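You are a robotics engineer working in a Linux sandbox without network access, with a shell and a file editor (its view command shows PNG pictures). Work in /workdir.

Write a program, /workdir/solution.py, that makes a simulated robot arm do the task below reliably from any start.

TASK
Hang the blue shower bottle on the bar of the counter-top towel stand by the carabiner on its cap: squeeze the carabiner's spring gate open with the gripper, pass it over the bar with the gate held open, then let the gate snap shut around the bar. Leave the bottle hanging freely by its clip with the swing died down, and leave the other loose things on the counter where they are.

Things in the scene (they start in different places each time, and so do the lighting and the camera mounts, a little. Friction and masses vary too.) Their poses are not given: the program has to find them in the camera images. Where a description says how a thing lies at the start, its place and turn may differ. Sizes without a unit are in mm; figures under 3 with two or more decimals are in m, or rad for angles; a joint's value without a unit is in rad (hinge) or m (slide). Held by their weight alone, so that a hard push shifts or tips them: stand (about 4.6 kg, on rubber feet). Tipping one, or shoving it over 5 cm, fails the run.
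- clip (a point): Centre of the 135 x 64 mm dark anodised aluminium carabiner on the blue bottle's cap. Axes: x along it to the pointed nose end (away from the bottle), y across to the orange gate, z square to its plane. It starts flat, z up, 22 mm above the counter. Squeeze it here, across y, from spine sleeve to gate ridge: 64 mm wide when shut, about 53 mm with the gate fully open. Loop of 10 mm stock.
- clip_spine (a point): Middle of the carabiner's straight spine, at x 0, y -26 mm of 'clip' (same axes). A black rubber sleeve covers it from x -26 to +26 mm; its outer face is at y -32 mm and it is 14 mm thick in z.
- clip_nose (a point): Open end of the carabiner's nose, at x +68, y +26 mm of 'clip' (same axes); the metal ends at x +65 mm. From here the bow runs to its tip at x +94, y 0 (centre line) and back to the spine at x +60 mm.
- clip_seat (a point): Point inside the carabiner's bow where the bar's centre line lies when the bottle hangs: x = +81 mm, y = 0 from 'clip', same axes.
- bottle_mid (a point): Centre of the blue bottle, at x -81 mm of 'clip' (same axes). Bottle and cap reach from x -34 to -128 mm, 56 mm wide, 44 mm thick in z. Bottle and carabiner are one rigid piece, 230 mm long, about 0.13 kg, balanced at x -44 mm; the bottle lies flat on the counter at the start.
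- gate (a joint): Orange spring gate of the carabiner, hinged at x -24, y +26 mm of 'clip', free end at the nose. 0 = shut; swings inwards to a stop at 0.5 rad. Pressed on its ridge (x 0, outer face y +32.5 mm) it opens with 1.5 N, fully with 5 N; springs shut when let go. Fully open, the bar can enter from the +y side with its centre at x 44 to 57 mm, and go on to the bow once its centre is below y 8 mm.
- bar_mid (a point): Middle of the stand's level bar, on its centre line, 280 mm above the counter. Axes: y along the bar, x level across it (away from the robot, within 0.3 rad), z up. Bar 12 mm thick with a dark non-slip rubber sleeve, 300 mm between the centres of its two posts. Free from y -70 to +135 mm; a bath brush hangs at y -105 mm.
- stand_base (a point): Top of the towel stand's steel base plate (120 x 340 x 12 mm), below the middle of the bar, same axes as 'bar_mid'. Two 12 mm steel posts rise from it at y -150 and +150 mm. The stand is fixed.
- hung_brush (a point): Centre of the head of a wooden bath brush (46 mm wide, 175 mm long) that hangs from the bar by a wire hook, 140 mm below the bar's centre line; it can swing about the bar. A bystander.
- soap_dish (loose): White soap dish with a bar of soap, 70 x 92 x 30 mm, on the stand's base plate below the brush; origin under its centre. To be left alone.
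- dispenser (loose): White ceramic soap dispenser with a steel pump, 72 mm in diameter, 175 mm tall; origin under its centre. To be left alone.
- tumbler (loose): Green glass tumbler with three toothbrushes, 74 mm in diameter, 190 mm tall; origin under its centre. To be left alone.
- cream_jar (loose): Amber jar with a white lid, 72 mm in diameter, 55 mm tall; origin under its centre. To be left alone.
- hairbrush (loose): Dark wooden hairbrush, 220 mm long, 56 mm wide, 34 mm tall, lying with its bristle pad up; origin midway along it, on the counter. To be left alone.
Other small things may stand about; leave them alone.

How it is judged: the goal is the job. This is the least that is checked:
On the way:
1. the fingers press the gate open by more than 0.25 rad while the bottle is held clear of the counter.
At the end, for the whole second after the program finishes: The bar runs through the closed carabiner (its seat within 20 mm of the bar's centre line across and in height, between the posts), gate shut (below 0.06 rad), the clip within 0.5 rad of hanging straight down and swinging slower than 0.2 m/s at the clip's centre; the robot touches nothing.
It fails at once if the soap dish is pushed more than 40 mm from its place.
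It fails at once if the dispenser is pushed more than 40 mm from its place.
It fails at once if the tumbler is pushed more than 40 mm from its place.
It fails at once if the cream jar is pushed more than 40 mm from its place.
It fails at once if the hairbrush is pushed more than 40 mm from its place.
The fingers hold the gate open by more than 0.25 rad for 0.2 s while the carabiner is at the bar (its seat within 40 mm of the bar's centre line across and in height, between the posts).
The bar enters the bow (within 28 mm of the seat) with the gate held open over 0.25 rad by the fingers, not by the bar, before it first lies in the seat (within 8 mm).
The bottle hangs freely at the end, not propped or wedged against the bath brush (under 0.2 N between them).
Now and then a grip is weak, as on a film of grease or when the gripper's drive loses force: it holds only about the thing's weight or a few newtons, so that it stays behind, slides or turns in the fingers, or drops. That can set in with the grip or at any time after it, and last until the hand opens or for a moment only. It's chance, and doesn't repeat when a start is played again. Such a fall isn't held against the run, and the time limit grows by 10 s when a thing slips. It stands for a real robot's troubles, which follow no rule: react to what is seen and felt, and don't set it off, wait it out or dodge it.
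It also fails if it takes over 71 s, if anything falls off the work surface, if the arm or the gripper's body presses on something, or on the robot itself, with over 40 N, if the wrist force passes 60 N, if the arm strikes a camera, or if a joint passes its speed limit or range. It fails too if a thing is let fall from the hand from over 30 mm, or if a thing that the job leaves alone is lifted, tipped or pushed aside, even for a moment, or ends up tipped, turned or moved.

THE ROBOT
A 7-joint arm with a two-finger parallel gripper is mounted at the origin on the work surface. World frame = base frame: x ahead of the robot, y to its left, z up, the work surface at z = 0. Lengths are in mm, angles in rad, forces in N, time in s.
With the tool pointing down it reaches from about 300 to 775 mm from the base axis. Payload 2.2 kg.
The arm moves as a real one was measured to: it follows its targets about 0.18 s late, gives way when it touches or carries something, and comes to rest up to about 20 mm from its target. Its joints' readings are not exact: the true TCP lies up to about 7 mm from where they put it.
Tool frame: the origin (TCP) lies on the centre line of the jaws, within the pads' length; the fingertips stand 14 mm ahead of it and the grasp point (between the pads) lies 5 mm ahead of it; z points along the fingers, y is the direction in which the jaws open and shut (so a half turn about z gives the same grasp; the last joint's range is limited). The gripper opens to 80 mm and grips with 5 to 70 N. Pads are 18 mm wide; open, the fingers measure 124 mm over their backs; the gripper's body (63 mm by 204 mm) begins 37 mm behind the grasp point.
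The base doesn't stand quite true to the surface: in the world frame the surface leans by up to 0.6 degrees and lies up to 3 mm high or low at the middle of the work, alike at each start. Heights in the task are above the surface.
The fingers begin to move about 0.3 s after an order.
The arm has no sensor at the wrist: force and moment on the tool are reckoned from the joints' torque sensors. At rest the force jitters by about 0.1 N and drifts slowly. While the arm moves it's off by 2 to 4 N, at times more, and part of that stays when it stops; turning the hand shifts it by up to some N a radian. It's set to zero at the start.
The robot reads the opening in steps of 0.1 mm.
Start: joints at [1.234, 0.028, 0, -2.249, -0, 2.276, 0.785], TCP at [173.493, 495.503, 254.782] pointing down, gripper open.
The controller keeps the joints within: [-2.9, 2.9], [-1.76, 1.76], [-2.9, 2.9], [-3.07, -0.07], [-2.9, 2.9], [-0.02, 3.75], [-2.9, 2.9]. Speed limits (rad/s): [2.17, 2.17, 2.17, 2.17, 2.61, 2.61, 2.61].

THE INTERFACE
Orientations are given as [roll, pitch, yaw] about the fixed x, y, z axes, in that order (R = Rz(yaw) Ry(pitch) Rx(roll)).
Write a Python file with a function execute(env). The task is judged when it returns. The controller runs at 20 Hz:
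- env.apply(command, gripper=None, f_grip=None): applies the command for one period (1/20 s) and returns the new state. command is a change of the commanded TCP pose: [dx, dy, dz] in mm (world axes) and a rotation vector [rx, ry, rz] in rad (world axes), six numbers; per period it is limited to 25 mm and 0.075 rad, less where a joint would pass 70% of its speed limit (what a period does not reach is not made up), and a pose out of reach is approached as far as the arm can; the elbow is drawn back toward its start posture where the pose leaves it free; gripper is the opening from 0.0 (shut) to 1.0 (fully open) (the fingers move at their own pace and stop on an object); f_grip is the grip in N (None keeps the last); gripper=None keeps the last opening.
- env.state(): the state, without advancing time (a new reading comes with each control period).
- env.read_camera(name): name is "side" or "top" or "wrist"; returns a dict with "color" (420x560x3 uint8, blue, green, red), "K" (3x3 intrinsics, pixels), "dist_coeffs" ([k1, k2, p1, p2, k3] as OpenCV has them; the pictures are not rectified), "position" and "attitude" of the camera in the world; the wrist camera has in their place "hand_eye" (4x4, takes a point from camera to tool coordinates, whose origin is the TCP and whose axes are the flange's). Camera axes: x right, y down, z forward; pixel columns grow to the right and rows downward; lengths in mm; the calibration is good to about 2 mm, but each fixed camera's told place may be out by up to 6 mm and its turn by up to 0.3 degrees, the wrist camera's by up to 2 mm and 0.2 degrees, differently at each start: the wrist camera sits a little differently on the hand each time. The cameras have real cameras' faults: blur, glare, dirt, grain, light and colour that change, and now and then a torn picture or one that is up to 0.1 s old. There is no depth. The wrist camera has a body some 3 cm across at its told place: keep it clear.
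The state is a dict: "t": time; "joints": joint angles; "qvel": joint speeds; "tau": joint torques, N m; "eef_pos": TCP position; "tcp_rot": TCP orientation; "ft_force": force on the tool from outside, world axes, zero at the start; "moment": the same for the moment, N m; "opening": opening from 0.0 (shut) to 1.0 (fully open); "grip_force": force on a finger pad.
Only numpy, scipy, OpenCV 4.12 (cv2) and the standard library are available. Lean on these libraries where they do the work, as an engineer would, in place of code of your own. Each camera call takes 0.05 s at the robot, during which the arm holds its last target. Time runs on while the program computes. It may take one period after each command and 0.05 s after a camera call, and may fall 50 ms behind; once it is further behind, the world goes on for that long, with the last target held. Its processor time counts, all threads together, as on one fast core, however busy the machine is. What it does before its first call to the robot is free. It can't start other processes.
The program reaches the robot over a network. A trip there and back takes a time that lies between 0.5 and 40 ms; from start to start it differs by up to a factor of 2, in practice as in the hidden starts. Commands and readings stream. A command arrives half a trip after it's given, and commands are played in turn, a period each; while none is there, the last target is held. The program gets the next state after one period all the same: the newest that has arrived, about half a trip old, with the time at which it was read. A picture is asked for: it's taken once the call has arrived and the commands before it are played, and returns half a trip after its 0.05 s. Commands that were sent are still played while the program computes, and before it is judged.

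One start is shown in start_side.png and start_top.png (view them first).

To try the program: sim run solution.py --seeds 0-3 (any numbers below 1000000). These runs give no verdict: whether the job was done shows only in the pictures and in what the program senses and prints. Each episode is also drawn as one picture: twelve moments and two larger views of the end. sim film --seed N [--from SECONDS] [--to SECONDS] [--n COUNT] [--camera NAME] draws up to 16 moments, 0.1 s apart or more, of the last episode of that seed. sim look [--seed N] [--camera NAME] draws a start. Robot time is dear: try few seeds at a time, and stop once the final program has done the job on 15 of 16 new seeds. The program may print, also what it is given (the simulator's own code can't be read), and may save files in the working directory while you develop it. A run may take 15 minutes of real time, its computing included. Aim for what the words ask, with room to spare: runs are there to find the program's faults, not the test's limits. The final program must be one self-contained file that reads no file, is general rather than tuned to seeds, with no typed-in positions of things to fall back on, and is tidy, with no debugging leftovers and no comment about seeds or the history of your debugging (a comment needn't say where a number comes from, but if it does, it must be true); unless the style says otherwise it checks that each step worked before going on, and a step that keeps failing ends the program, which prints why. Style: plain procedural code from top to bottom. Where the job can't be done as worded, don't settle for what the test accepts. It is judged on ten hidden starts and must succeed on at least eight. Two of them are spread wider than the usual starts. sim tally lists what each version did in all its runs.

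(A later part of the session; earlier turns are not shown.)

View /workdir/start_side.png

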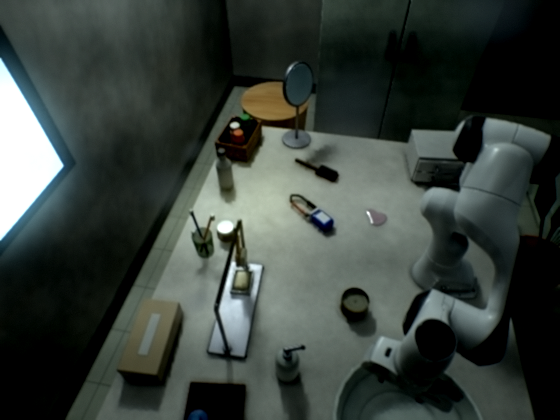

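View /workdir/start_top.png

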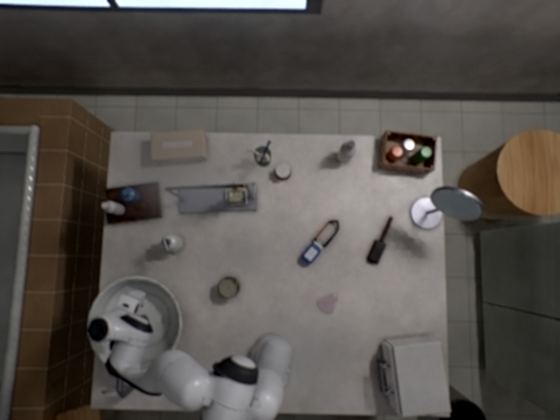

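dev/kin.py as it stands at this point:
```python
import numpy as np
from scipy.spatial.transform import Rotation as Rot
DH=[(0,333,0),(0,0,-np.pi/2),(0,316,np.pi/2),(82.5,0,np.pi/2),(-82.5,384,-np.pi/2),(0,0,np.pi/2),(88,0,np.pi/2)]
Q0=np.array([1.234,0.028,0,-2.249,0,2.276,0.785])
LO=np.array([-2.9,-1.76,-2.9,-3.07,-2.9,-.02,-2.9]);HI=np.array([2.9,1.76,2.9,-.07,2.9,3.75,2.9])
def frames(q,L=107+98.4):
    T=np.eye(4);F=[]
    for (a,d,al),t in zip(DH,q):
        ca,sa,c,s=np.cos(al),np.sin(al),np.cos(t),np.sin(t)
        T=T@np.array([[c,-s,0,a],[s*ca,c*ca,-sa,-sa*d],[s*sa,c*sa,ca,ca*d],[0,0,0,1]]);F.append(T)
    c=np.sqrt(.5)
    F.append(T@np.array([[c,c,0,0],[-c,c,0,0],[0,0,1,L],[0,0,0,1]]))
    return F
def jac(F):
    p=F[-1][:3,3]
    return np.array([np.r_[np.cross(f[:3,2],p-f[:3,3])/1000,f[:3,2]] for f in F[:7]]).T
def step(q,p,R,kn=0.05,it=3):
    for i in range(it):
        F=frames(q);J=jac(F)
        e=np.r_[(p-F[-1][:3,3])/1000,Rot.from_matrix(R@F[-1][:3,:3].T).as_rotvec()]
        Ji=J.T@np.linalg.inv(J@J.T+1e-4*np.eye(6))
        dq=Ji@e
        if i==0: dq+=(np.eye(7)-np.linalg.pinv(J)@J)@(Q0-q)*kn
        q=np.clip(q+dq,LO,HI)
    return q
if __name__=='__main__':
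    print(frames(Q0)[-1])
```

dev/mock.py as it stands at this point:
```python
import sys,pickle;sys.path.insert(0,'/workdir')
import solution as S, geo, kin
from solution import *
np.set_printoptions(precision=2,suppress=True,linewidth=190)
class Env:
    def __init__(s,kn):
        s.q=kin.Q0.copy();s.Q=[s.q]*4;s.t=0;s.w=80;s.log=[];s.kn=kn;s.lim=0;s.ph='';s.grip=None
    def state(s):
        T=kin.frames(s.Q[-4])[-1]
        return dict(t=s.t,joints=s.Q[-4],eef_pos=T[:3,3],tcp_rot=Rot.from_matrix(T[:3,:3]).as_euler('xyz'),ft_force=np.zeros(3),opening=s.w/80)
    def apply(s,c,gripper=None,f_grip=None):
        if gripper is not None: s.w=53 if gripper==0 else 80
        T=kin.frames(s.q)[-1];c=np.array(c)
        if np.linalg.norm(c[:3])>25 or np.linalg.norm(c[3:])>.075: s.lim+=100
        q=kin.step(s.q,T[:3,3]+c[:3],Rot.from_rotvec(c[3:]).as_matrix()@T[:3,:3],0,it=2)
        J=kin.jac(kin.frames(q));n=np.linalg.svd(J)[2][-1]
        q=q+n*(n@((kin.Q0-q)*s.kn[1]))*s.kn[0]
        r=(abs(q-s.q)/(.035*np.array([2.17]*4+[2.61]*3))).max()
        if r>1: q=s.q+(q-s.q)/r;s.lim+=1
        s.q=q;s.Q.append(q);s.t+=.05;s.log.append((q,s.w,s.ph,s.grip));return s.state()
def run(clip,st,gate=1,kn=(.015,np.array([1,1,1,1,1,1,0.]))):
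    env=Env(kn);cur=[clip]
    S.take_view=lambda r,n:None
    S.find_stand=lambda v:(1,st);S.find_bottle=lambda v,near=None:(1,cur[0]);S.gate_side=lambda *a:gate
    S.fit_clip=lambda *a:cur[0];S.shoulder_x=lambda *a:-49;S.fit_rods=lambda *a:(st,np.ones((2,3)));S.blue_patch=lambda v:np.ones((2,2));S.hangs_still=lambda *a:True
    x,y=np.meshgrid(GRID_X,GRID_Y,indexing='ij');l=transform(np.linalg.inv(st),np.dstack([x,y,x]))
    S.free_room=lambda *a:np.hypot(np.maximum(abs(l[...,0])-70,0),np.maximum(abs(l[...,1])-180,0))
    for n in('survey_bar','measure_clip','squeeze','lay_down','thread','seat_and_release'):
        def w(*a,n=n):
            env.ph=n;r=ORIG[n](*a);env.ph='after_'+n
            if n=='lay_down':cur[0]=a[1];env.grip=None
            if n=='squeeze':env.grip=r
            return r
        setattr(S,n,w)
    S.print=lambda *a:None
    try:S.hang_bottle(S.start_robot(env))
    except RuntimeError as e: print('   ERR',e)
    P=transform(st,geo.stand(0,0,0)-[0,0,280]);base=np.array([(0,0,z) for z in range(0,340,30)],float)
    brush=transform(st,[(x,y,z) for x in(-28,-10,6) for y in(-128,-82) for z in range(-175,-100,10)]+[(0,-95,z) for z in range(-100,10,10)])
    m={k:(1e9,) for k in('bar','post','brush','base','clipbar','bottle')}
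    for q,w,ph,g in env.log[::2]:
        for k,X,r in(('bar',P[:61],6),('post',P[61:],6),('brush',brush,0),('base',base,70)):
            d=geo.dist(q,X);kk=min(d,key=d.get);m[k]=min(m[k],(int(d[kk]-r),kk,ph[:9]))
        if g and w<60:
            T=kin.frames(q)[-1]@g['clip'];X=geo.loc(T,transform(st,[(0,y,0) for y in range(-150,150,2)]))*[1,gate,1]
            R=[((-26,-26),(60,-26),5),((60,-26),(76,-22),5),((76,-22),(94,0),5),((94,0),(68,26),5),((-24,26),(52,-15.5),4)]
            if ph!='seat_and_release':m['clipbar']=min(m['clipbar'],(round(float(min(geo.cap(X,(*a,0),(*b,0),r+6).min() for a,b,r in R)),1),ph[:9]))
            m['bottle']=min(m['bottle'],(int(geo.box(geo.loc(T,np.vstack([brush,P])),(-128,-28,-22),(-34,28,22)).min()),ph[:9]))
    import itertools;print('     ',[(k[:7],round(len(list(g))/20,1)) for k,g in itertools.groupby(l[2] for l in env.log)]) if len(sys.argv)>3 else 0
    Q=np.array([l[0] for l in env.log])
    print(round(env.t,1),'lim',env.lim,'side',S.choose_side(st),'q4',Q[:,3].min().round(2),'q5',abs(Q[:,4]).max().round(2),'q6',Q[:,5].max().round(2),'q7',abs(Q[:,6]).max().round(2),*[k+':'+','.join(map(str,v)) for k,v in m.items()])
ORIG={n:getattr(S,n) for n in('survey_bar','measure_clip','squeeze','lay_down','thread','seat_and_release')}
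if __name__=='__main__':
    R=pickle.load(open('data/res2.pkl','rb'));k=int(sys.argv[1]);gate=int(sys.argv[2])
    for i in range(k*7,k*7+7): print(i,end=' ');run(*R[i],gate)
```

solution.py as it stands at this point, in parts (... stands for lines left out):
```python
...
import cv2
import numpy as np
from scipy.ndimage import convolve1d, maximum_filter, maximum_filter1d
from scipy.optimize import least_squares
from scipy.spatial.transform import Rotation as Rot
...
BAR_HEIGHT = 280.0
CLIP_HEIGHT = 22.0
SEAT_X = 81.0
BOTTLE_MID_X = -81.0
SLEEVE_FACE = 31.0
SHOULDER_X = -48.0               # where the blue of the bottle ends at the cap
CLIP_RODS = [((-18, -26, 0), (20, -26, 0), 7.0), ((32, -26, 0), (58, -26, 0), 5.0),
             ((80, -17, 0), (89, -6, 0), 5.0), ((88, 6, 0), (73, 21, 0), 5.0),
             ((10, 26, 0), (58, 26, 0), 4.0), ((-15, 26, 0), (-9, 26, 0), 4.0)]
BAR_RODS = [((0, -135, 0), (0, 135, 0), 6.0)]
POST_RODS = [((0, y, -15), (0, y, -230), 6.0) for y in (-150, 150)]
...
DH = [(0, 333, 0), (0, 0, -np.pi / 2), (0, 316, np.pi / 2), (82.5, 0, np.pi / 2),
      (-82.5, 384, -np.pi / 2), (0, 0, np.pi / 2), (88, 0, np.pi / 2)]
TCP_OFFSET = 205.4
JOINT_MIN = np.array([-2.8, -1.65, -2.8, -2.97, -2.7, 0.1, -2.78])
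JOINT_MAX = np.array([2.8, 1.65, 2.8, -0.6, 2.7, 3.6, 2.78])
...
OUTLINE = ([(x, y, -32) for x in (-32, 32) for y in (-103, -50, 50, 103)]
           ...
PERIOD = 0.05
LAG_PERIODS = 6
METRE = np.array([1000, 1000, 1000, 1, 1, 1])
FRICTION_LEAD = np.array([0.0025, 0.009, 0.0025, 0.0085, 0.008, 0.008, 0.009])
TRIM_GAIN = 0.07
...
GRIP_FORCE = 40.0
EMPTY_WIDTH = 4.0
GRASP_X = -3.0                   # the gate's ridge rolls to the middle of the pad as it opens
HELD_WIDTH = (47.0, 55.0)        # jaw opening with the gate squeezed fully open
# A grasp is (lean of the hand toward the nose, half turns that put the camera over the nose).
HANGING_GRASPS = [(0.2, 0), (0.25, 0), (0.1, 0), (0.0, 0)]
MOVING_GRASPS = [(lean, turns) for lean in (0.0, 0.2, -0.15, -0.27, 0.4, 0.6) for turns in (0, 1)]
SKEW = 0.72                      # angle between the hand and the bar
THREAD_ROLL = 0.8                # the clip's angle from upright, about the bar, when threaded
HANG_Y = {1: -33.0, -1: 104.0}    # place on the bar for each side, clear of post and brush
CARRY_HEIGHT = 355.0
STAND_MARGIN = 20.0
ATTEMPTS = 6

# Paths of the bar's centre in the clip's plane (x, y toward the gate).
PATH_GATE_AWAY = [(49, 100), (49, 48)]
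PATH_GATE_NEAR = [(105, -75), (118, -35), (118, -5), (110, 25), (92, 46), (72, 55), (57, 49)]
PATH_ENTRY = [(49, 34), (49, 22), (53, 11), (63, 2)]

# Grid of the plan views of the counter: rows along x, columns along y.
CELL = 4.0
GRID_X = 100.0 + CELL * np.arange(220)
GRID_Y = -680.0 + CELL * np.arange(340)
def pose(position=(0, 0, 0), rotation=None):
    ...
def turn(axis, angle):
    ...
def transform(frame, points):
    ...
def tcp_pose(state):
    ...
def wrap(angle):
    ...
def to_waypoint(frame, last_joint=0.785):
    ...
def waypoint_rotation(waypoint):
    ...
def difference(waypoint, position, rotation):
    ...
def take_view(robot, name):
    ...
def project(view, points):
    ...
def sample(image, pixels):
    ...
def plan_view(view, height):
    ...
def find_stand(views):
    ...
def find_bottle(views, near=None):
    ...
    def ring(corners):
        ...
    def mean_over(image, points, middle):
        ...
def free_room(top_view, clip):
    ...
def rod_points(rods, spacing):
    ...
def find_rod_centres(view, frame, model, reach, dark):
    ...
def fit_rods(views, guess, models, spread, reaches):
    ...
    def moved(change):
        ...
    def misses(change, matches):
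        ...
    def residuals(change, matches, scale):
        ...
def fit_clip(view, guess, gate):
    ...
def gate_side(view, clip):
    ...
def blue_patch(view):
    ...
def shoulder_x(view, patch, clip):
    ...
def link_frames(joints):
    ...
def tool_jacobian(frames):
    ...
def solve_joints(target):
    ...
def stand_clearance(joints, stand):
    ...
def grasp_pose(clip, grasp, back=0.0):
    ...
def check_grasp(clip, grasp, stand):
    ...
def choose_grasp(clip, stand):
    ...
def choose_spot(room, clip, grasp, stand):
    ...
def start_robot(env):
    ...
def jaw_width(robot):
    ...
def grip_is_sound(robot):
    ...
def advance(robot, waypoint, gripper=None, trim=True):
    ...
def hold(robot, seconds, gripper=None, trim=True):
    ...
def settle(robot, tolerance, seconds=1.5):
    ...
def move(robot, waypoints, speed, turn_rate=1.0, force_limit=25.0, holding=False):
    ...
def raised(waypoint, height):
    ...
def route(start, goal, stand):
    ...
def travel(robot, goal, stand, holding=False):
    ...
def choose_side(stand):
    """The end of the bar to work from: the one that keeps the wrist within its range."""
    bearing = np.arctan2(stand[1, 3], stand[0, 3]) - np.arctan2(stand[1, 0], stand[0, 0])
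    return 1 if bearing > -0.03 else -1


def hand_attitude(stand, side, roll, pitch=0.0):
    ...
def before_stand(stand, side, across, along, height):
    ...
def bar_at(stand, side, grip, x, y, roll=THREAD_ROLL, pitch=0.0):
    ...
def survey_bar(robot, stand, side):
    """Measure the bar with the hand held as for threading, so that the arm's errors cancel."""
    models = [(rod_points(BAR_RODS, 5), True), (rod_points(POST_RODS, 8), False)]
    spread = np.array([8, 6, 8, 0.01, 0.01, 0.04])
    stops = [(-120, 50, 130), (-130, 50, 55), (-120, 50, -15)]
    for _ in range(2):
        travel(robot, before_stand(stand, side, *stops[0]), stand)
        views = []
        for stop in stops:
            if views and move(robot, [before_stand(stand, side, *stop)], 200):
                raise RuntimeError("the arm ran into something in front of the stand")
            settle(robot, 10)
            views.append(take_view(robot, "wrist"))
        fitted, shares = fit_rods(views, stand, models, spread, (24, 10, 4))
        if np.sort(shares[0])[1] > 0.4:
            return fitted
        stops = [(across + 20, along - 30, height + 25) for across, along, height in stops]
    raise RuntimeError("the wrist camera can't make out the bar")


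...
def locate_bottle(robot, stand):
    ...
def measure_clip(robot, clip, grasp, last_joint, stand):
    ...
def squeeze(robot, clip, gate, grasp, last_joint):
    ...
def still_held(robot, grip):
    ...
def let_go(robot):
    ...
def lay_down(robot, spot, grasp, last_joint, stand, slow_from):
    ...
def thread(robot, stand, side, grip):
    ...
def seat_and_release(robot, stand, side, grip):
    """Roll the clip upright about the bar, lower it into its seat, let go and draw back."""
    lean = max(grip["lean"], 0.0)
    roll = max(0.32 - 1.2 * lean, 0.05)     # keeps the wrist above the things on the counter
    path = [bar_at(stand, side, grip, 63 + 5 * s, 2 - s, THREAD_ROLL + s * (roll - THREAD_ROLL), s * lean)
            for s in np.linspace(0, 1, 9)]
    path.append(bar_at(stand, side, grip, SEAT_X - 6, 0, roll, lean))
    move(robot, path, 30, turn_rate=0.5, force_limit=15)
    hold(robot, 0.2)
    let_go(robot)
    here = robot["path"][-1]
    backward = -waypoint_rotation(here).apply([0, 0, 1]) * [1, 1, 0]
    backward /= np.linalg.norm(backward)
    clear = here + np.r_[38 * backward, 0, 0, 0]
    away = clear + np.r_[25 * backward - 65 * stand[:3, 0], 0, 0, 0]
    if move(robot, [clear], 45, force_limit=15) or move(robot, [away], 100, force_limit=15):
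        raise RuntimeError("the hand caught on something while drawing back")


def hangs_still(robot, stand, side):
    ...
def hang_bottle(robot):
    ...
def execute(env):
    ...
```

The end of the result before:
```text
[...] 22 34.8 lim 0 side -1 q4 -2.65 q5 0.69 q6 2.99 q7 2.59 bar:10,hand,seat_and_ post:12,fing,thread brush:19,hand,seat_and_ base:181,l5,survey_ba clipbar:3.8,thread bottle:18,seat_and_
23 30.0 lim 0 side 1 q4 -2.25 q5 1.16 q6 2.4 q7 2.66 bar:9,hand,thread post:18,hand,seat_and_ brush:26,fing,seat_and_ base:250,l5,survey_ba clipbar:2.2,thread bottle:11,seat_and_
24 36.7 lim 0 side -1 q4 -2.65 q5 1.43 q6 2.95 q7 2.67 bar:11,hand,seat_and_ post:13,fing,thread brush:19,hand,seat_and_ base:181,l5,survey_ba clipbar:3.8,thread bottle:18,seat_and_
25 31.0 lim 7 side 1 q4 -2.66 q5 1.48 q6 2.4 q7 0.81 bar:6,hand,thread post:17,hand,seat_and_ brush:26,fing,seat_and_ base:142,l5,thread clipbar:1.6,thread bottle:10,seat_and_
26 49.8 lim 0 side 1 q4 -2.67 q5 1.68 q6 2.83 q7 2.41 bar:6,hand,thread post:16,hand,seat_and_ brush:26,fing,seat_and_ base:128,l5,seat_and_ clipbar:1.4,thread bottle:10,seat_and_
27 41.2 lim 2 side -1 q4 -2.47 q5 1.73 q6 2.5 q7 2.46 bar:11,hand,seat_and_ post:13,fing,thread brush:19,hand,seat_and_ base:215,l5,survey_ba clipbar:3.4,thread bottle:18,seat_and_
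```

```bash
cd /workdir/dev; cat > ns.py <<'E'
import sys,pickle,glob;sys.path.insert(0,'/workdir')
from solution import *
import kin
np.set_printoptions(precision=3,suppress=True,linewidth=170)
A=[];b=[]
for f in glob.glob('data/L*.pkl'):
    S=pickle.load(open(f,'rb'))['steps'];Q=np.array([s[3]['joints'] for s in S]);t=np.array([s[3]['t'] for s in S])
    print(f,Q.min(0),Q.max(0))
    for i in range(10,len(Q)-4,3):
        if t[i+3]-t[i-8]>.56:continue
        J=kin.jac(kin.frames(Q[i]));n=np.linalg.svd(J)[2][-1];v=(Q[i+3]-Q[i-3])/6
        if np.linalg.norm(J@v)<.004:A.append(n*(kin.Q0-Q[i]));b.append(n@v)
A=np.array(A);b=np.array(b);w=np.linalg.lstsq(A,b,rcond=None)[0];print(w,b.std(),(A@w-b).std(),len(b))
E
python3 ns.py
```

```text
data/L2.pkl [-0.37  -0.271 -0.688 -2.347 -1.306  1.417 -1.926] [ 1.234  0.785  0.616 -1.334  0.386  2.318  0.785]
data/L7.pkl [-0.343 -0.862 -0.677 -3.028 -0.029  1.684 -1.669] [ 1.234  0.785  0.069 -1.323  1.949  2.422  2.795]
data/L6.pkl [-0.706 -0.803 -0.929 -2.691 -0.092  1.456 -0.626] [ 1.234  0.527  0.163 -1.749  0.9    2.446  2.507]
data/L11.pkl [-0.503 -0.494 -0.686 -2.394 -1.07   1.198 -1.189] [ 1.399  0.53   0.411 -1.699  0.127  2.852  2.405]
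data/L8.pkl [-0.114 -0.527 -0.222 -2.473 -1.437  1.493 -0.849] [ 1.363  0.543  0.472 -2.098  0.     2.992  1.691]
data/L16.pkl [-0.301 -0.797 -0.51  -2.639 -0.016  1.774  0.736] [ 1.234  0.035  0.    -1.93   1.139  2.276  2.856]
data/L3.pkl [-0.884 -0.598 -0.946 -2.565 -0.     1.446 -0.961] [ 1.234  0.468  0.242 -2.004  1.497  2.885  2.417]
[ 0.     0.025  0.032 -0.001  0.029  0.03  -0.001] 0.004011755342932393 0.0008035412033502708 848
```

```bash
cd /workdir/dev; python3 - <<'E'
s=open('mock.py').read()
s=s.replace("kn=(.015,np.array([1,1,1,1,1,1,0.]))","kn=(.029,np.array([0,1,1,0,1,1,0.]))").replace("class Env:","S.FRICTION_LEAD=S.FRICTION_LEAD*1e-3\nclass Env:")
open('mock.py','w').write(s)
E
cat > mock2.py <<'E'
from mock import *
k=int(sys.argv[1]);S.THREAD_ROLL=float(sys.argv[2]);S.bar_at.__defaults__=(S.THREAD_ROLL,0.);sys.argv=sys.argv[:3]
cases=[(410,-30,-.03),(440,-60,-.1),(440,-150,-.3),(400,-190,.4),(660,-50,0),(660,-330,-.35),(460,-330,-.35),(460,-350,.35),(410,0,0),(440,80,.2),(440,170,.35),(400,190,-.4),(660,50,0),(660,330,.35),(460,370,.35),(460,370,-.35)]
rng=np.random.default_rng(k)
for x,y,a in cases[k*4:k*4+4]:
    print((x,y,a),end=' ');run(pose((560,(-1 if y>=0 else 1)*330,22))@turn('z',rng.uniform(1.8,5.5)),pose((x,y,280))@turn('z',a))
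E
for r in 0.8 0.65; do for k in 0 1 2 3; do OMP_NUM_THREADS=1 python3 mock2.py $k $r > o$k.txt 2>&1 & done; wait; cat o[0-3].txt; echo; done
```

```text
(410, -30, -0.03)    ERR the bottle is not hung after 6 attempts
148.4 lim 0 side -1 q4 -3.07 q5 1.52 q6 2.81 q7 2.9 bar:7,hand,thread post:52,hand,measure_c brush:74,fing,survey_ba base:82,l5,after_thr clipbar:30.3,after_thr bottle:44,lay_down
(440, -60, -0.1)    ERR the bottle is not hung after 6 attempts
135.7 lim 0 side -1 q4 -3.07 q5 0.99 q6 3.12 q7 2.9 bar:19,hand,lay_down post:52,hand,measure_c brush:74,fing,measure_c base:82,l5,after_thr clipbar:22.4,lay_down bottle:38,thread
(440, -150, -0.3) 30.8 lim 0 side 1 q4 -2.97 q5 1.9 q6 2.51 q7 2.71 bar:12,hand,thread post:20,hand,seat_and_ brush:34,fing,seat_and_ base:34,l5,seat_and_ clipbar:5.4,thread bottle:13,seat_and_
(400, -190, 0.4) 32.2 lim 0 side -1 q4 -2.65 q5 1.02 q6 2.5 q7 2.86 bar:13,hand,thread post:19,fing,thread brush:10,hand,seat_and_ base:134,hand,thread clipbar:6.4,thread bottle:26,seat_and_
(660, -50, 0) 33.4 lim 0 side -1 q4 -2.42 q5 1.85 q6 2.86 q7 2.6 bar:11,l7,thread post:14,fing,thread brush:17,hand,seat_and_ base:223,l5,survey_ba clipbar:6.0,thread bottle:18,seat_and_
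(660, -330, -0.35) 36.8 lim 0 side -1 q4 -2.32 q5 1.66 q6 2.65 q7 2.61 bar:11,l7,thread post:14,fing,thread brush:17,hand,seat_and_ base:240,l5,survey_ba clipbar:6.0,thread bottle:18,seat_and_
(460, -330, -0.35) 32.9 lim 0 side -1 q4 -2.76 q5 1.08 q6 2.95 q7 2.76 bar:11,l7,thread post:14,fing,thread brush:17,hand,seat_and_ base:159,l5,thread clipbar:6.0,thread bottle:18,seat_and_
(460, -350, 0.35) 36.1 lim 0 side -1 q4 -2.49 q5 0.95 q6 2.5 q7 2.26 bar:11,l7,thread post:14,fing,thread brush:17,hand,seat_and_ base:211,l5,survey_ba clipbar:6.0,thread bottle:18,seat_and_
(410, 0, 0) 30.8 lim 0 side 1 q4 -3.07 q5 1.79 q6 2.69 q7 1.3 bar:10,hand,thread post:20,hand,seat_and_ brush:34,fing,seat_and_ base:4,l5,seat_and_ clipbar:5.4,thread bottle:13,seat_and_
(440, 80, 0.2) 29.9 lim 0 side 1 q4 -3.0 q5 1.89 q6 2.84 q7 1.24 bar:11,hand,thread post:17,hand,seat_and_ brush:27,fing,seat_and_ base:26,l5,seat_and_ clipbar:4.8,thread bottle:10,seat_and_
(440, 170, 0.35) 28.5 lim 6 side 1 q4 -3.02 q5 1.12 q6 3.21 q7 1.76 bar:11,hand,thread post:17,hand,seat_and_ brush:27,fing,seat_and_ base:45,l5,seat_and_ clipbar:4.7,thread bottle:10,seat_and_
(400, 190, -0.4) 30.0 lim 0 side 1 q4 -2.48 q5 0.97 q6 2.82 q7 1.39 bar:11,hand,thread post:17,hand,seat_and_ brush:27,fing,seat_and_ base:203,hand,thread clipbar:4.7,thread bottle:10,seat_and_
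(660, 50, 0) 30.4 lim 0 side 1 q4 -2.34 q5 1.74 q6 2.81 q7 1.42 bar:11,hand,thread post:17,hand,seat_and_ brush:27,fing,seat_and_ base:204,l5,seat_and_ clipbar:4.7,thread bottle:10,seat_and_
(660, 330, 0.35) 30.3 lim 0 side 1 q4 -2.25 q5 1.54 q6 2.85 q7 1.07 bar:11,hand,thread post:17,hand,seat_and_ brush:27,fing,seat_and_ base:250,l5,survey_ba clipbar:4.7,thread bottle:10,seat_and_
(460, 370, 0.35) 29.0 lim 0 side 1 q4 -2.62 q5 1.03 q6 2.67 q7 1.74 bar:11,hand,thread post:17,hand,seat_and_ brush:27,fing,seat_and_ base:175,l5,measure_c clipbar:4.7,thread bottle:10,seat_and_
(460, 370, -0.35) 29.5 lim 1 side 1 q4 -2.35 q5 0.85 q6 2.58 q7 1.03 bar:11,hand,thread post:17,hand,seat_and_ brush:27,fing,seat_and_ base:235,l5,thread clipbar:4.8,thread bottle:10,seat_and_

(410, -30, -0.03)    ERR the bottle is not hung after 6 attempts
148.4 lim 0 side -1 q4 -3.07 q5 1.76 q6 2.81 q7 2.74 bar:2,hand,thread post:50,hand,measure_c brush:71,fing,measure_c base:82,l5,after_thr clipbar:22.5,after_thr bottle:42,lay_down
(440, -60, -0.1)    ERR the bottle is not hung after 6 attempts
136.9 lim 31 side -1 q4 -3.07 q5 0.99 q6 3.32 q7 2.9 bar:0,hand,lay_down post:50,hand,measure_c brush:47,hand,lay_down base:81,l5,after_thr clipbar:5.2,after_thr bottle:36,thread
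(440, -150, -0.3) 30.6 lim 0 side 1 q4 -2.97 q5 1.9 q6 2.51 q7 2.72 bar:12,hand,thread post:20,hand,seat_and_ brush:34,fing,seat_and_ base:34,l5,seat_and_ clipbar:5.4,thread bottle:13,seat_and_
(400, -190, 0.4) 32.1 lim 0 side -1 q4 -2.65 q5 1.02 q6 2.5 q7 2.86 bar:13,hand,thread post:13,fing,thread brush:10,hand,seat_and_ base:134,hand,thread clipbar:6.4,thread bottle:21,thread
(660, -50, 0) 33.1 lim 0 side -1 q4 -2.46 q5 1.85 q6 2.86 q7 2.42 bar:11,l7,thread post:7,fing,thread brush:17,hand,seat_and_ base:216,l5,survey_ba clipbar:6.0,thread bottle:12,thread
(660, -330, -0.35) 36.5 lim 0 side -1 q4 -2.35 q5 1.66 q6 2.74 q7 2.44 bar:11,l7,thread post:7,fing,thread brush:17,hand,seat_and_ base:235,l5,survey_ba clipbar:6.0,thread bottle:12,thread
(460, -330, -0.35) 32.8 lim 1 side -1 q4 -2.8 q5 1.22 q6 2.94 q7 2.75 bar:11,l7,thread post:7,fing,thread brush:17,hand,seat_and_ base:151,l5,thread clipbar:6.0,thread bottle:12,thread
(460, -350, 0.35) 35.9 lim 6 side -1 q4 -2.52 q5 1.06 q6 2.5 q7 2.2 bar:11,l7,thread post:7,fing,thread brush:17,hand,seat_and_ base:205,l5,survey_ba clipbar:6.0,thread bottle:12,thread
(410, 0, 0)    ERR the bottle is not hung after 6 attempts
138.8 lim 0 side 1 q4 -3.07 q5 1.15 q6 2.7 q7 1.17 bar:23,fing,after_thr post:30,l5,after_squ brush:72,l5,squeeze base:17,l5,after_thr clipbar:55.8,thread bottle:50,lay_down
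(440, 80, 0.2) 29.9 lim 0 side 1 q4 -3.02 q5 1.89 q6 2.84 q7 1.17 bar:11,hand,thread post:17,hand,seat_and_ brush:27,fing,seat_and_ base:26,l5,seat_and_ clipbar:4.7,thread bottle:9,seat_and_
(440, 170, 0.35) 28.3 lim 9 side 1 q4 -3.02 q5 1.22 q6 3.22 q7 1.78 bar:11,hand,thread post:17,hand,seat_and_ brush:27,fing,seat_and_ base:47,l5,seat_and_ clipbar:4.8,thread bottle:9,seat_and_
(400, 190, -0.4) 29.8 lim 0 side 1 q4 -2.49 q5 0.97 q6 2.82 q7 1.39 bar:11,hand,thread post:17,hand,seat_and_ brush:27,fing,seat_and_ base:199,hand,thread clipbar:4.7,thread bottle:9,seat_and_
(660, 50, 0) 30.2 lim 0 side 1 q4 -2.38 q5 1.74 q6 2.81 q7 1.42 bar:11,hand,thread post:17,hand,seat_and_ brush:27,fing,seat_and_ base:204,l5,seat_and_ clipbar:4.8,thread bottle:9,seat_and_
(660, 330, 0.35) 30.0 lim 0 side 1 q4 -2.25 q5 1.56 q6 2.85 q7 0.89 bar:11,hand,thread post:17,hand,seat_and_ brush:27,fing,seat_and_ base:244,l5,thread clipbar:4.8,thread bottle:9,seat_and_
(460, 370, 0.35) 28.8 lim 8 side 1 q4 -2.65 q5 1.12 q6 2.66 q7 1.75 bar:11,hand,thread post:17,hand,seat_and_ brush:27,fing,seat_and_ base:165,l5,measure_c clipbar:4.8,thread bottle:9,seat_and_
(460, 370, -0.35) 29.3 lim 5 side 1 q4 -2.38 q5 0.93 q6 2.58 q7 1.04 bar:11,hand,thread post:17,hand,seat_and_ brush:27,fing,seat_and_ base:231,l5,thread clipbar:4.8,thread bottle:9,seat_and_
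```

```bash
cd /workdir; python3 - <<'E'
s=open('solution.py').read()
def rep(a,b):
    global s
    assert a in s,a
    s=s.replace(a,b)
rep("THREAD_ROLL = 0.8 ","THREAD_ROLL = 0.75")
rep("[(105, -75), (118, -35), (118, -5),","[(98, -52), (114, -28), (118, -2),")
rep("25 * backward - 65 * stand[:3, 0]","50 * backward - 15 * stand[:3, 0]")
rep("bearing > -0.03","bearing > -0.08")
rep("[(-120, 50, 130), (-130, 50, 55), (-120, 50, -15)]","[(-100, 60, 105), (-105, 60, 45), (-105, 60, -20)]")
open('solution.py','w').write(s)
E
cd dev; sed -i 's/cases=\[(410,-30,-.03),(440,-60,-.1),/cases=[(445,-50,-.02),(440,-60,-.06),/' mock2.py;  for k in 0 1 2 3; do OMP_NUM_THREADS=1 python3 mock2.py $k 0.75 > o$k.txt 2>&1 & done; wait; cat o[0-3].txt; for k in 0 1 2 3; do OMP_NUM_THREADS=1 python3 mock.py $k -1 > o$k.txt 2>&1 & done; wait; cat o[0-3].txt
```

```text
(445, -50, -0.02) 33.9 lim 0 side -1 q4 -2.97 q5 1.94 q6 2.81 q7 2.72 bar:11,l7,thread post:11,fing,thread brush:10,hand,seat_and_ base:116,l6,thread clipbar:6.0,thread bottle:18,seat_and_
(440, -60, -0.06) 29.7 lim 0 side 1 q4 -2.98 q5 1.96 q6 2.72 q7 2.0 bar:11,hand,thread post:17,hand,seat_and_ brush:27,fing,seat_and_ base:34,l5,thread clipbar:4.7,thread bottle:10,seat_and_
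(440, -150, -0.3) 30.3 lim 0 side 1 q4 -2.91 q5 1.9 q6 2.51 q7 2.7 bar:12,hand,thread post:20,hand,seat_and_ brush:34,fing,seat_and_ base:57,l5,thread clipbar:5.4,thread bottle:13,seat_and_
(400, -190, 0.4) 31.7 lim 0 side -1 q4 -2.64 q5 1.02 q6 2.5 q7 2.86 bar:13,hand,thread post:17,fing,thread brush:10,hand,seat_and_ base:142,hand,thread clipbar:6.4,thread bottle:26,seat_and_
(660, -50, 0) 28.5 lim 0 side 1 q4 -2.32 q5 1.94 q6 2.86 q7 0.94 bar:11,hand,thread post:17,hand,seat_and_ brush:27,fing,seat_and_ base:209,l5,measure_c clipbar:4.7,thread bottle:10,seat_and_
(660, -330, -0.35) 36.2 lim 0 side -1 q4 -2.31 q5 1.62 q6 2.7 q7 2.53 bar:11,l7,thread post:11,fing,thread brush:10,hand,seat_and_ base:241,l5,survey_ba clipbar:6.1,thread bottle:18,seat_and_
(460, -330, -0.35) 32.4 lim 0 side -1 q4 -2.77 q5 1.16 q6 2.95 q7 2.76 bar:11,l7,thread post:11,fing,thread brush:10,hand,seat_and_ base:157,l5,thread clipbar:6.1,thread bottle:18,seat_and_
(460, -350, 0.35) 35.5 lim 0 side -1 q4 -2.49 q5 1.04 q6 2.5 q7 2.29 bar:11,l7,thread post:11,fing,thread brush:10,hand,seat_and_ base:210,l5,survey_ba clipbar:6.0,thread bottle:18,seat_and_
(410, 0, 0)    ERR the bottle is not hung after 6 attempts
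138.4 lim 0 side 1 q4 -3.07 q5 1.05 q6 2.7 q7 1.28 bar:22,hand,after_thr post:30,l5,after_squ brush:72,l5,after_squ base:21,l5,after_thr clipbar:59.7,after_thr bottle:51,lay_down
(440, 80, 0.2) 29.7 lim 0 side 1 q4 -2.99 q5 1.89 q6 2.84 q7 1.28 bar:11,hand,thread post:17,hand,seat_and_ brush:27,fing,seat_and_ base:42,l5,thread clipbar:4.7,thread bottle:10,seat_and_
(440, 170, 0.35) 28.1 lim 5 side 1 q4 -2.98 q5 1.19 q6 3.22 q7 1.77 bar:11,hand,thread post:17,hand,seat_and_ brush:27,fing,seat_and_ base:80,l5,thread clipbar:4.7,thread bottle:10,seat_and_
(400, 190, -0.4) 29.5 lim 0 side 1 q4 -2.48 q5 0.97 q6 2.82 q7 1.39 bar:11,hand,thread post:17,hand,seat_and_ brush:27,fing,seat_and_ base:201,hand,thread clipbar:4.8,thread bottle:10,seat_and_
(660, 50, 0) 30.0 lim 0 side 1 q4 -2.35 q5 1.74 q6 2.81 q7 1.42 bar:11,hand,thread post:17,hand,seat_and_ brush:27,fing,seat_and_ base:216,l5,thread clipbar:4.7,thread bottle:10,seat_and_
(660, 330, 0.35) 29.9 lim 0 side 1 q4 -2.25 q5 1.55 q6 2.85 q7 0.99 bar:11,hand,thread post:17,hand,seat_and_ brush:27,fing,seat_and_ base:250,l5,survey_ba clipbar:4.7,thread bottle:10,seat_and_
(460, 370, 0.35) 28.7 lim 5 side 1 q4 -2.62 q5 1.06 q6 2.66 q7 1.75 bar:11,hand,thread post:17,hand,seat_and_ brush:27,fing,seat_and_ base:173,l5,measure_c clipbar:4.8,thread bottle:10,seat_and_
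(460, 370, -0.35) 29.2 lim 2 side 1 q4 -2.36 q5 0.87 q6 2.58 q7 1.03 bar:11,hand,thread post:17,hand,seat_and_ brush:27,fing,seat_and_ base:234,l5,thread clipbar:4.7,thread bottle:10,seat_and_
0 28.7 lim 1 side 1 q4 -2.26 q5 1.3 q6 2.37 q7 2.73 bar:11,l7,thread post:8,hand,seat_and_ brush:22,fing,thread base:237,l5,thread clipbar:6.1,thread bottle:3,thread
1 30.2 lim 0 side -1 q4 -2.66 q5 1.08 q6 2.62 q7 2.46 bar:11,hand,thread post:23,fing,seat_and_ brush:17,hand,seat_and_ base:137,hand,thread clipbar:4.8,thread bottle:18,seat_and_
2 29.0 lim 0 side 1 q4 -2.28 q5 1.25 q6 2.32 q7 1.91 bar:11,l7,thread post:8,hand,seat_and_ brush:22,fing,thread base:241,l5,thread clipbar:6.1,thread bottle:3,thread
3 32.4 lim 0 side -1 q4 -2.56 q5 1.52 q6 2.93 q7 2.37 bar:11,hand,thread post:23,fing,seat_and_ brush:17,hand,seat_and_ base:196,l5,survey_ba clipbar:4.8,thread bottle:18,seat_and_
4 31.9 lim 0 side 1 q4 -2.34 q5 1.14 q6 2.96 q7 1.48 bar:11,l7,thread post:8,hand,seat_and_ brush:22,fing,thread base:237,l5,measure_c clipbar:6.1,thread bottle:3,thread
5 29.3 lim 0 side 1 q4 -2.55 q5 1.2 q6 2.91 q7 1.15 bar:11,l7,thread post:8,hand,seat_and_ brush:22,fing,thread base:198,l5,measure_c clipbar:6.1,thread bottle:3,thread
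6 49.8 lim 0 side -1 q4 -2.73 q5 1.52 q6 2.6 q7 2.48 bar:11,hand,thread post:23,fing,seat_and_ brush:17,hand,seat_and_ base:163,l5,thread clipbar:4.8,thread bottle:18,seat_and_
7 34.2 lim 0 side -1 q4 -2.92 q5 1.95 q6 2.45 q7 2.66 bar:11,hand,thread post:23,fing,seat_and_ brush:17,hand,seat_and_ base:126,l5,thread clipbar:4.7,thread bottle:18,seat_and_
8 32.2 lim 0 side 1 q4 -2.52 q5 1.4 q6 2.99 q7 1.68 bar:11,l7,thread post:8,hand,seat_and_ brush:22,fing,thread base:198,l5,thread clipbar:6.1,thread bottle:3,thread
9 30.7 lim 0 side -1 q4 -2.83 q5 1.55 q6 2.69 q7 2.47 bar:12,hand,thread post:30,fing,seat_and_ brush:18,hand,seat_and_ base:144,l5,thread clipbar:5.3,thread bottle:27,seat_and_
10 29.6 lim 0 side 1 q4 -2.68 q5 1.0 q6 2.65 q7 1.36 bar:11,l7,thread post:8,hand,seat_and_ brush:22,fing,thread base:163,l5,measure_c clipbar:6.1,thread bottle:3,thread
11 47.6 lim 0 side 1 q4 -2.41 q5 1.04 q6 2.88 q7 2.37 bar:11,l7,thread post:8,hand,seat_and_ brush:22,fing,thread base:225,l5,thread clipbar:6.1,thread bottle:3,thread
12 29.9 lim 0 side 1 q4 -2.3 q5 1.12 q6 2.5 q7 1.49 bar:11,hand,thread post:8,hand,seat_and_ brush:22,fing,thread base:243,l5,thread clipbar:6.1,thread bottle:3,thread
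13 49.6 lim 0 side -1 q4 -2.69 q5 1.48 q6 2.62 q7 2.4 bar:11,hand,thread post:23,fing,seat_and_ brush:17,hand,seat_and_ base:171,l5,survey_ba clipbar:4.8,thread bottle:18,seat_and_
14 31.8 lim 0 side -1 q4 -2.37 q5 1.34 q6 2.87 q7 2.34 bar:11,hand,thread post:23,fing,seat_and_ brush:17,hand,seat_and_ base:233,l5,survey_ba clipbar:4.8,thread bottle:18,seat_and_
15 29.8 lim 3 side 1 q4 -2.59 q5 1.32 q6 2.82 q7 1.1 bar:11,l7,thread post:8,hand,seat_and_ brush:22,fing,thread base:188,l5,measure_c clipbar:6.1,thread bottle:3,thread
16 29.9 lim 0 side -1 q4 -2.48 q5 1.72 q6 2.94 q7 2.43 bar:11,hand,thread post:23,fing,seat_and_ brush:17,hand,seat_and_ base:212,l5,thread clipbar:4.7,thread bottle:18,seat_and_
17 45.9 lim 2 side 1 q4 -2.67 q5 1.48 q6 3.13 q7 2.02 bar:11,l7,thread post:8,hand,seat_and_ brush:22,fing,thread base:132,l5,thread clipbar:6.1,thread bottle:3,thread
18 49.8 lim 0 side -1 q4 -2.6 q5 1.7 q6 2.54 q7 2.39 bar:11,hand,thread post:23,fing,seat_and_ brush:17,hand,seat_and_ base:190,l5,survey_ba clipbar:4.8,thread bottle:18,seat_and_
19 30.0 lim 0 side -1 q4 -2.74 q5 1.13 q6 2.88 q7 2.69 bar:11,hand,thread post:23,fing,seat_and_ brush:17,hand,seat_and_ base:162,l5,thread clipbar:4.8,thread bottle:18,seat_and_
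20 29.3 lim 0 side -1 q4 -2.66 q5 1.34 q6 2.59 q7 2.77 bar:12,hand,thread post:30,fing,seat_and_ brush:18,hand,seat_and_ base:178,l5,survey_ba clipbar:5.4,thread bottle:27,seat_and_
21 29.5 lim 0 side 1 q4 -2.48 q5 1.17 q6 2.81 q7 0.97 bar:11,l7,thread post:8,hand,seat_and_ brush:22,fing,thread base:212,l5,thread clipbar:6.1,thread bottle:3,thread
22 29.9 lim 0 side -1 q4 -2.64 q5 1.26 q6 3.0 q7 2.31 bar:11,hand,thread post:23,fing,seat_and_ brush:17,hand,seat_and_ base:182,l5,survey_ba clipbar:4.8,thread bottle:18,seat_and_
23 29.0 lim 0 side 1 q4 -2.25 q5 1.2 q6 2.48 q7 2.43 bar:11,l7,thread post:8,hand,seat_and_ brush:22,fing,thread base:250,l5,survey_ba clipbar:6.1,thread bottle:3,thread
24 31.8 lim 3 side -1 q4 -2.64 q5 1.31 q6 3.04 q7 2.33 bar:11,hand,thread post:23,fing,seat_and_ brush:17,hand,seat_and_ base:183,l5,survey_ba clipbar:4.7,thread bottle:18,seat_and_
25 30.1 lim 0 side 1 q4 -2.75 q5 1.02 q6 2.67 q7 1.08 bar:11,l7,thread post:8,hand,seat_and_ brush:22,fing,thread base:146,l5,thread clipbar:6.1,thread bottle:3,thread
26 47.5 lim 0 side 1 q4 -2.68 q5 1.69 q6 2.81 q7 2.51 bar:11,l7,thread post:8,hand,seat_and_ brush:22,fing,thread base:136,l5,thread clipbar:6.1,thread bottle:3,thread
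27 35.1 lim 0 side -1 q4 -2.46 q5 1.58 q6 2.5 q7 2.38 bar:11,hand,thread post:23,fing,seat_and_ brush:17,hand,seat_and_ base:216,l5,survey_ba clipbar:4.8,thread bottle:18,seat_and_
```

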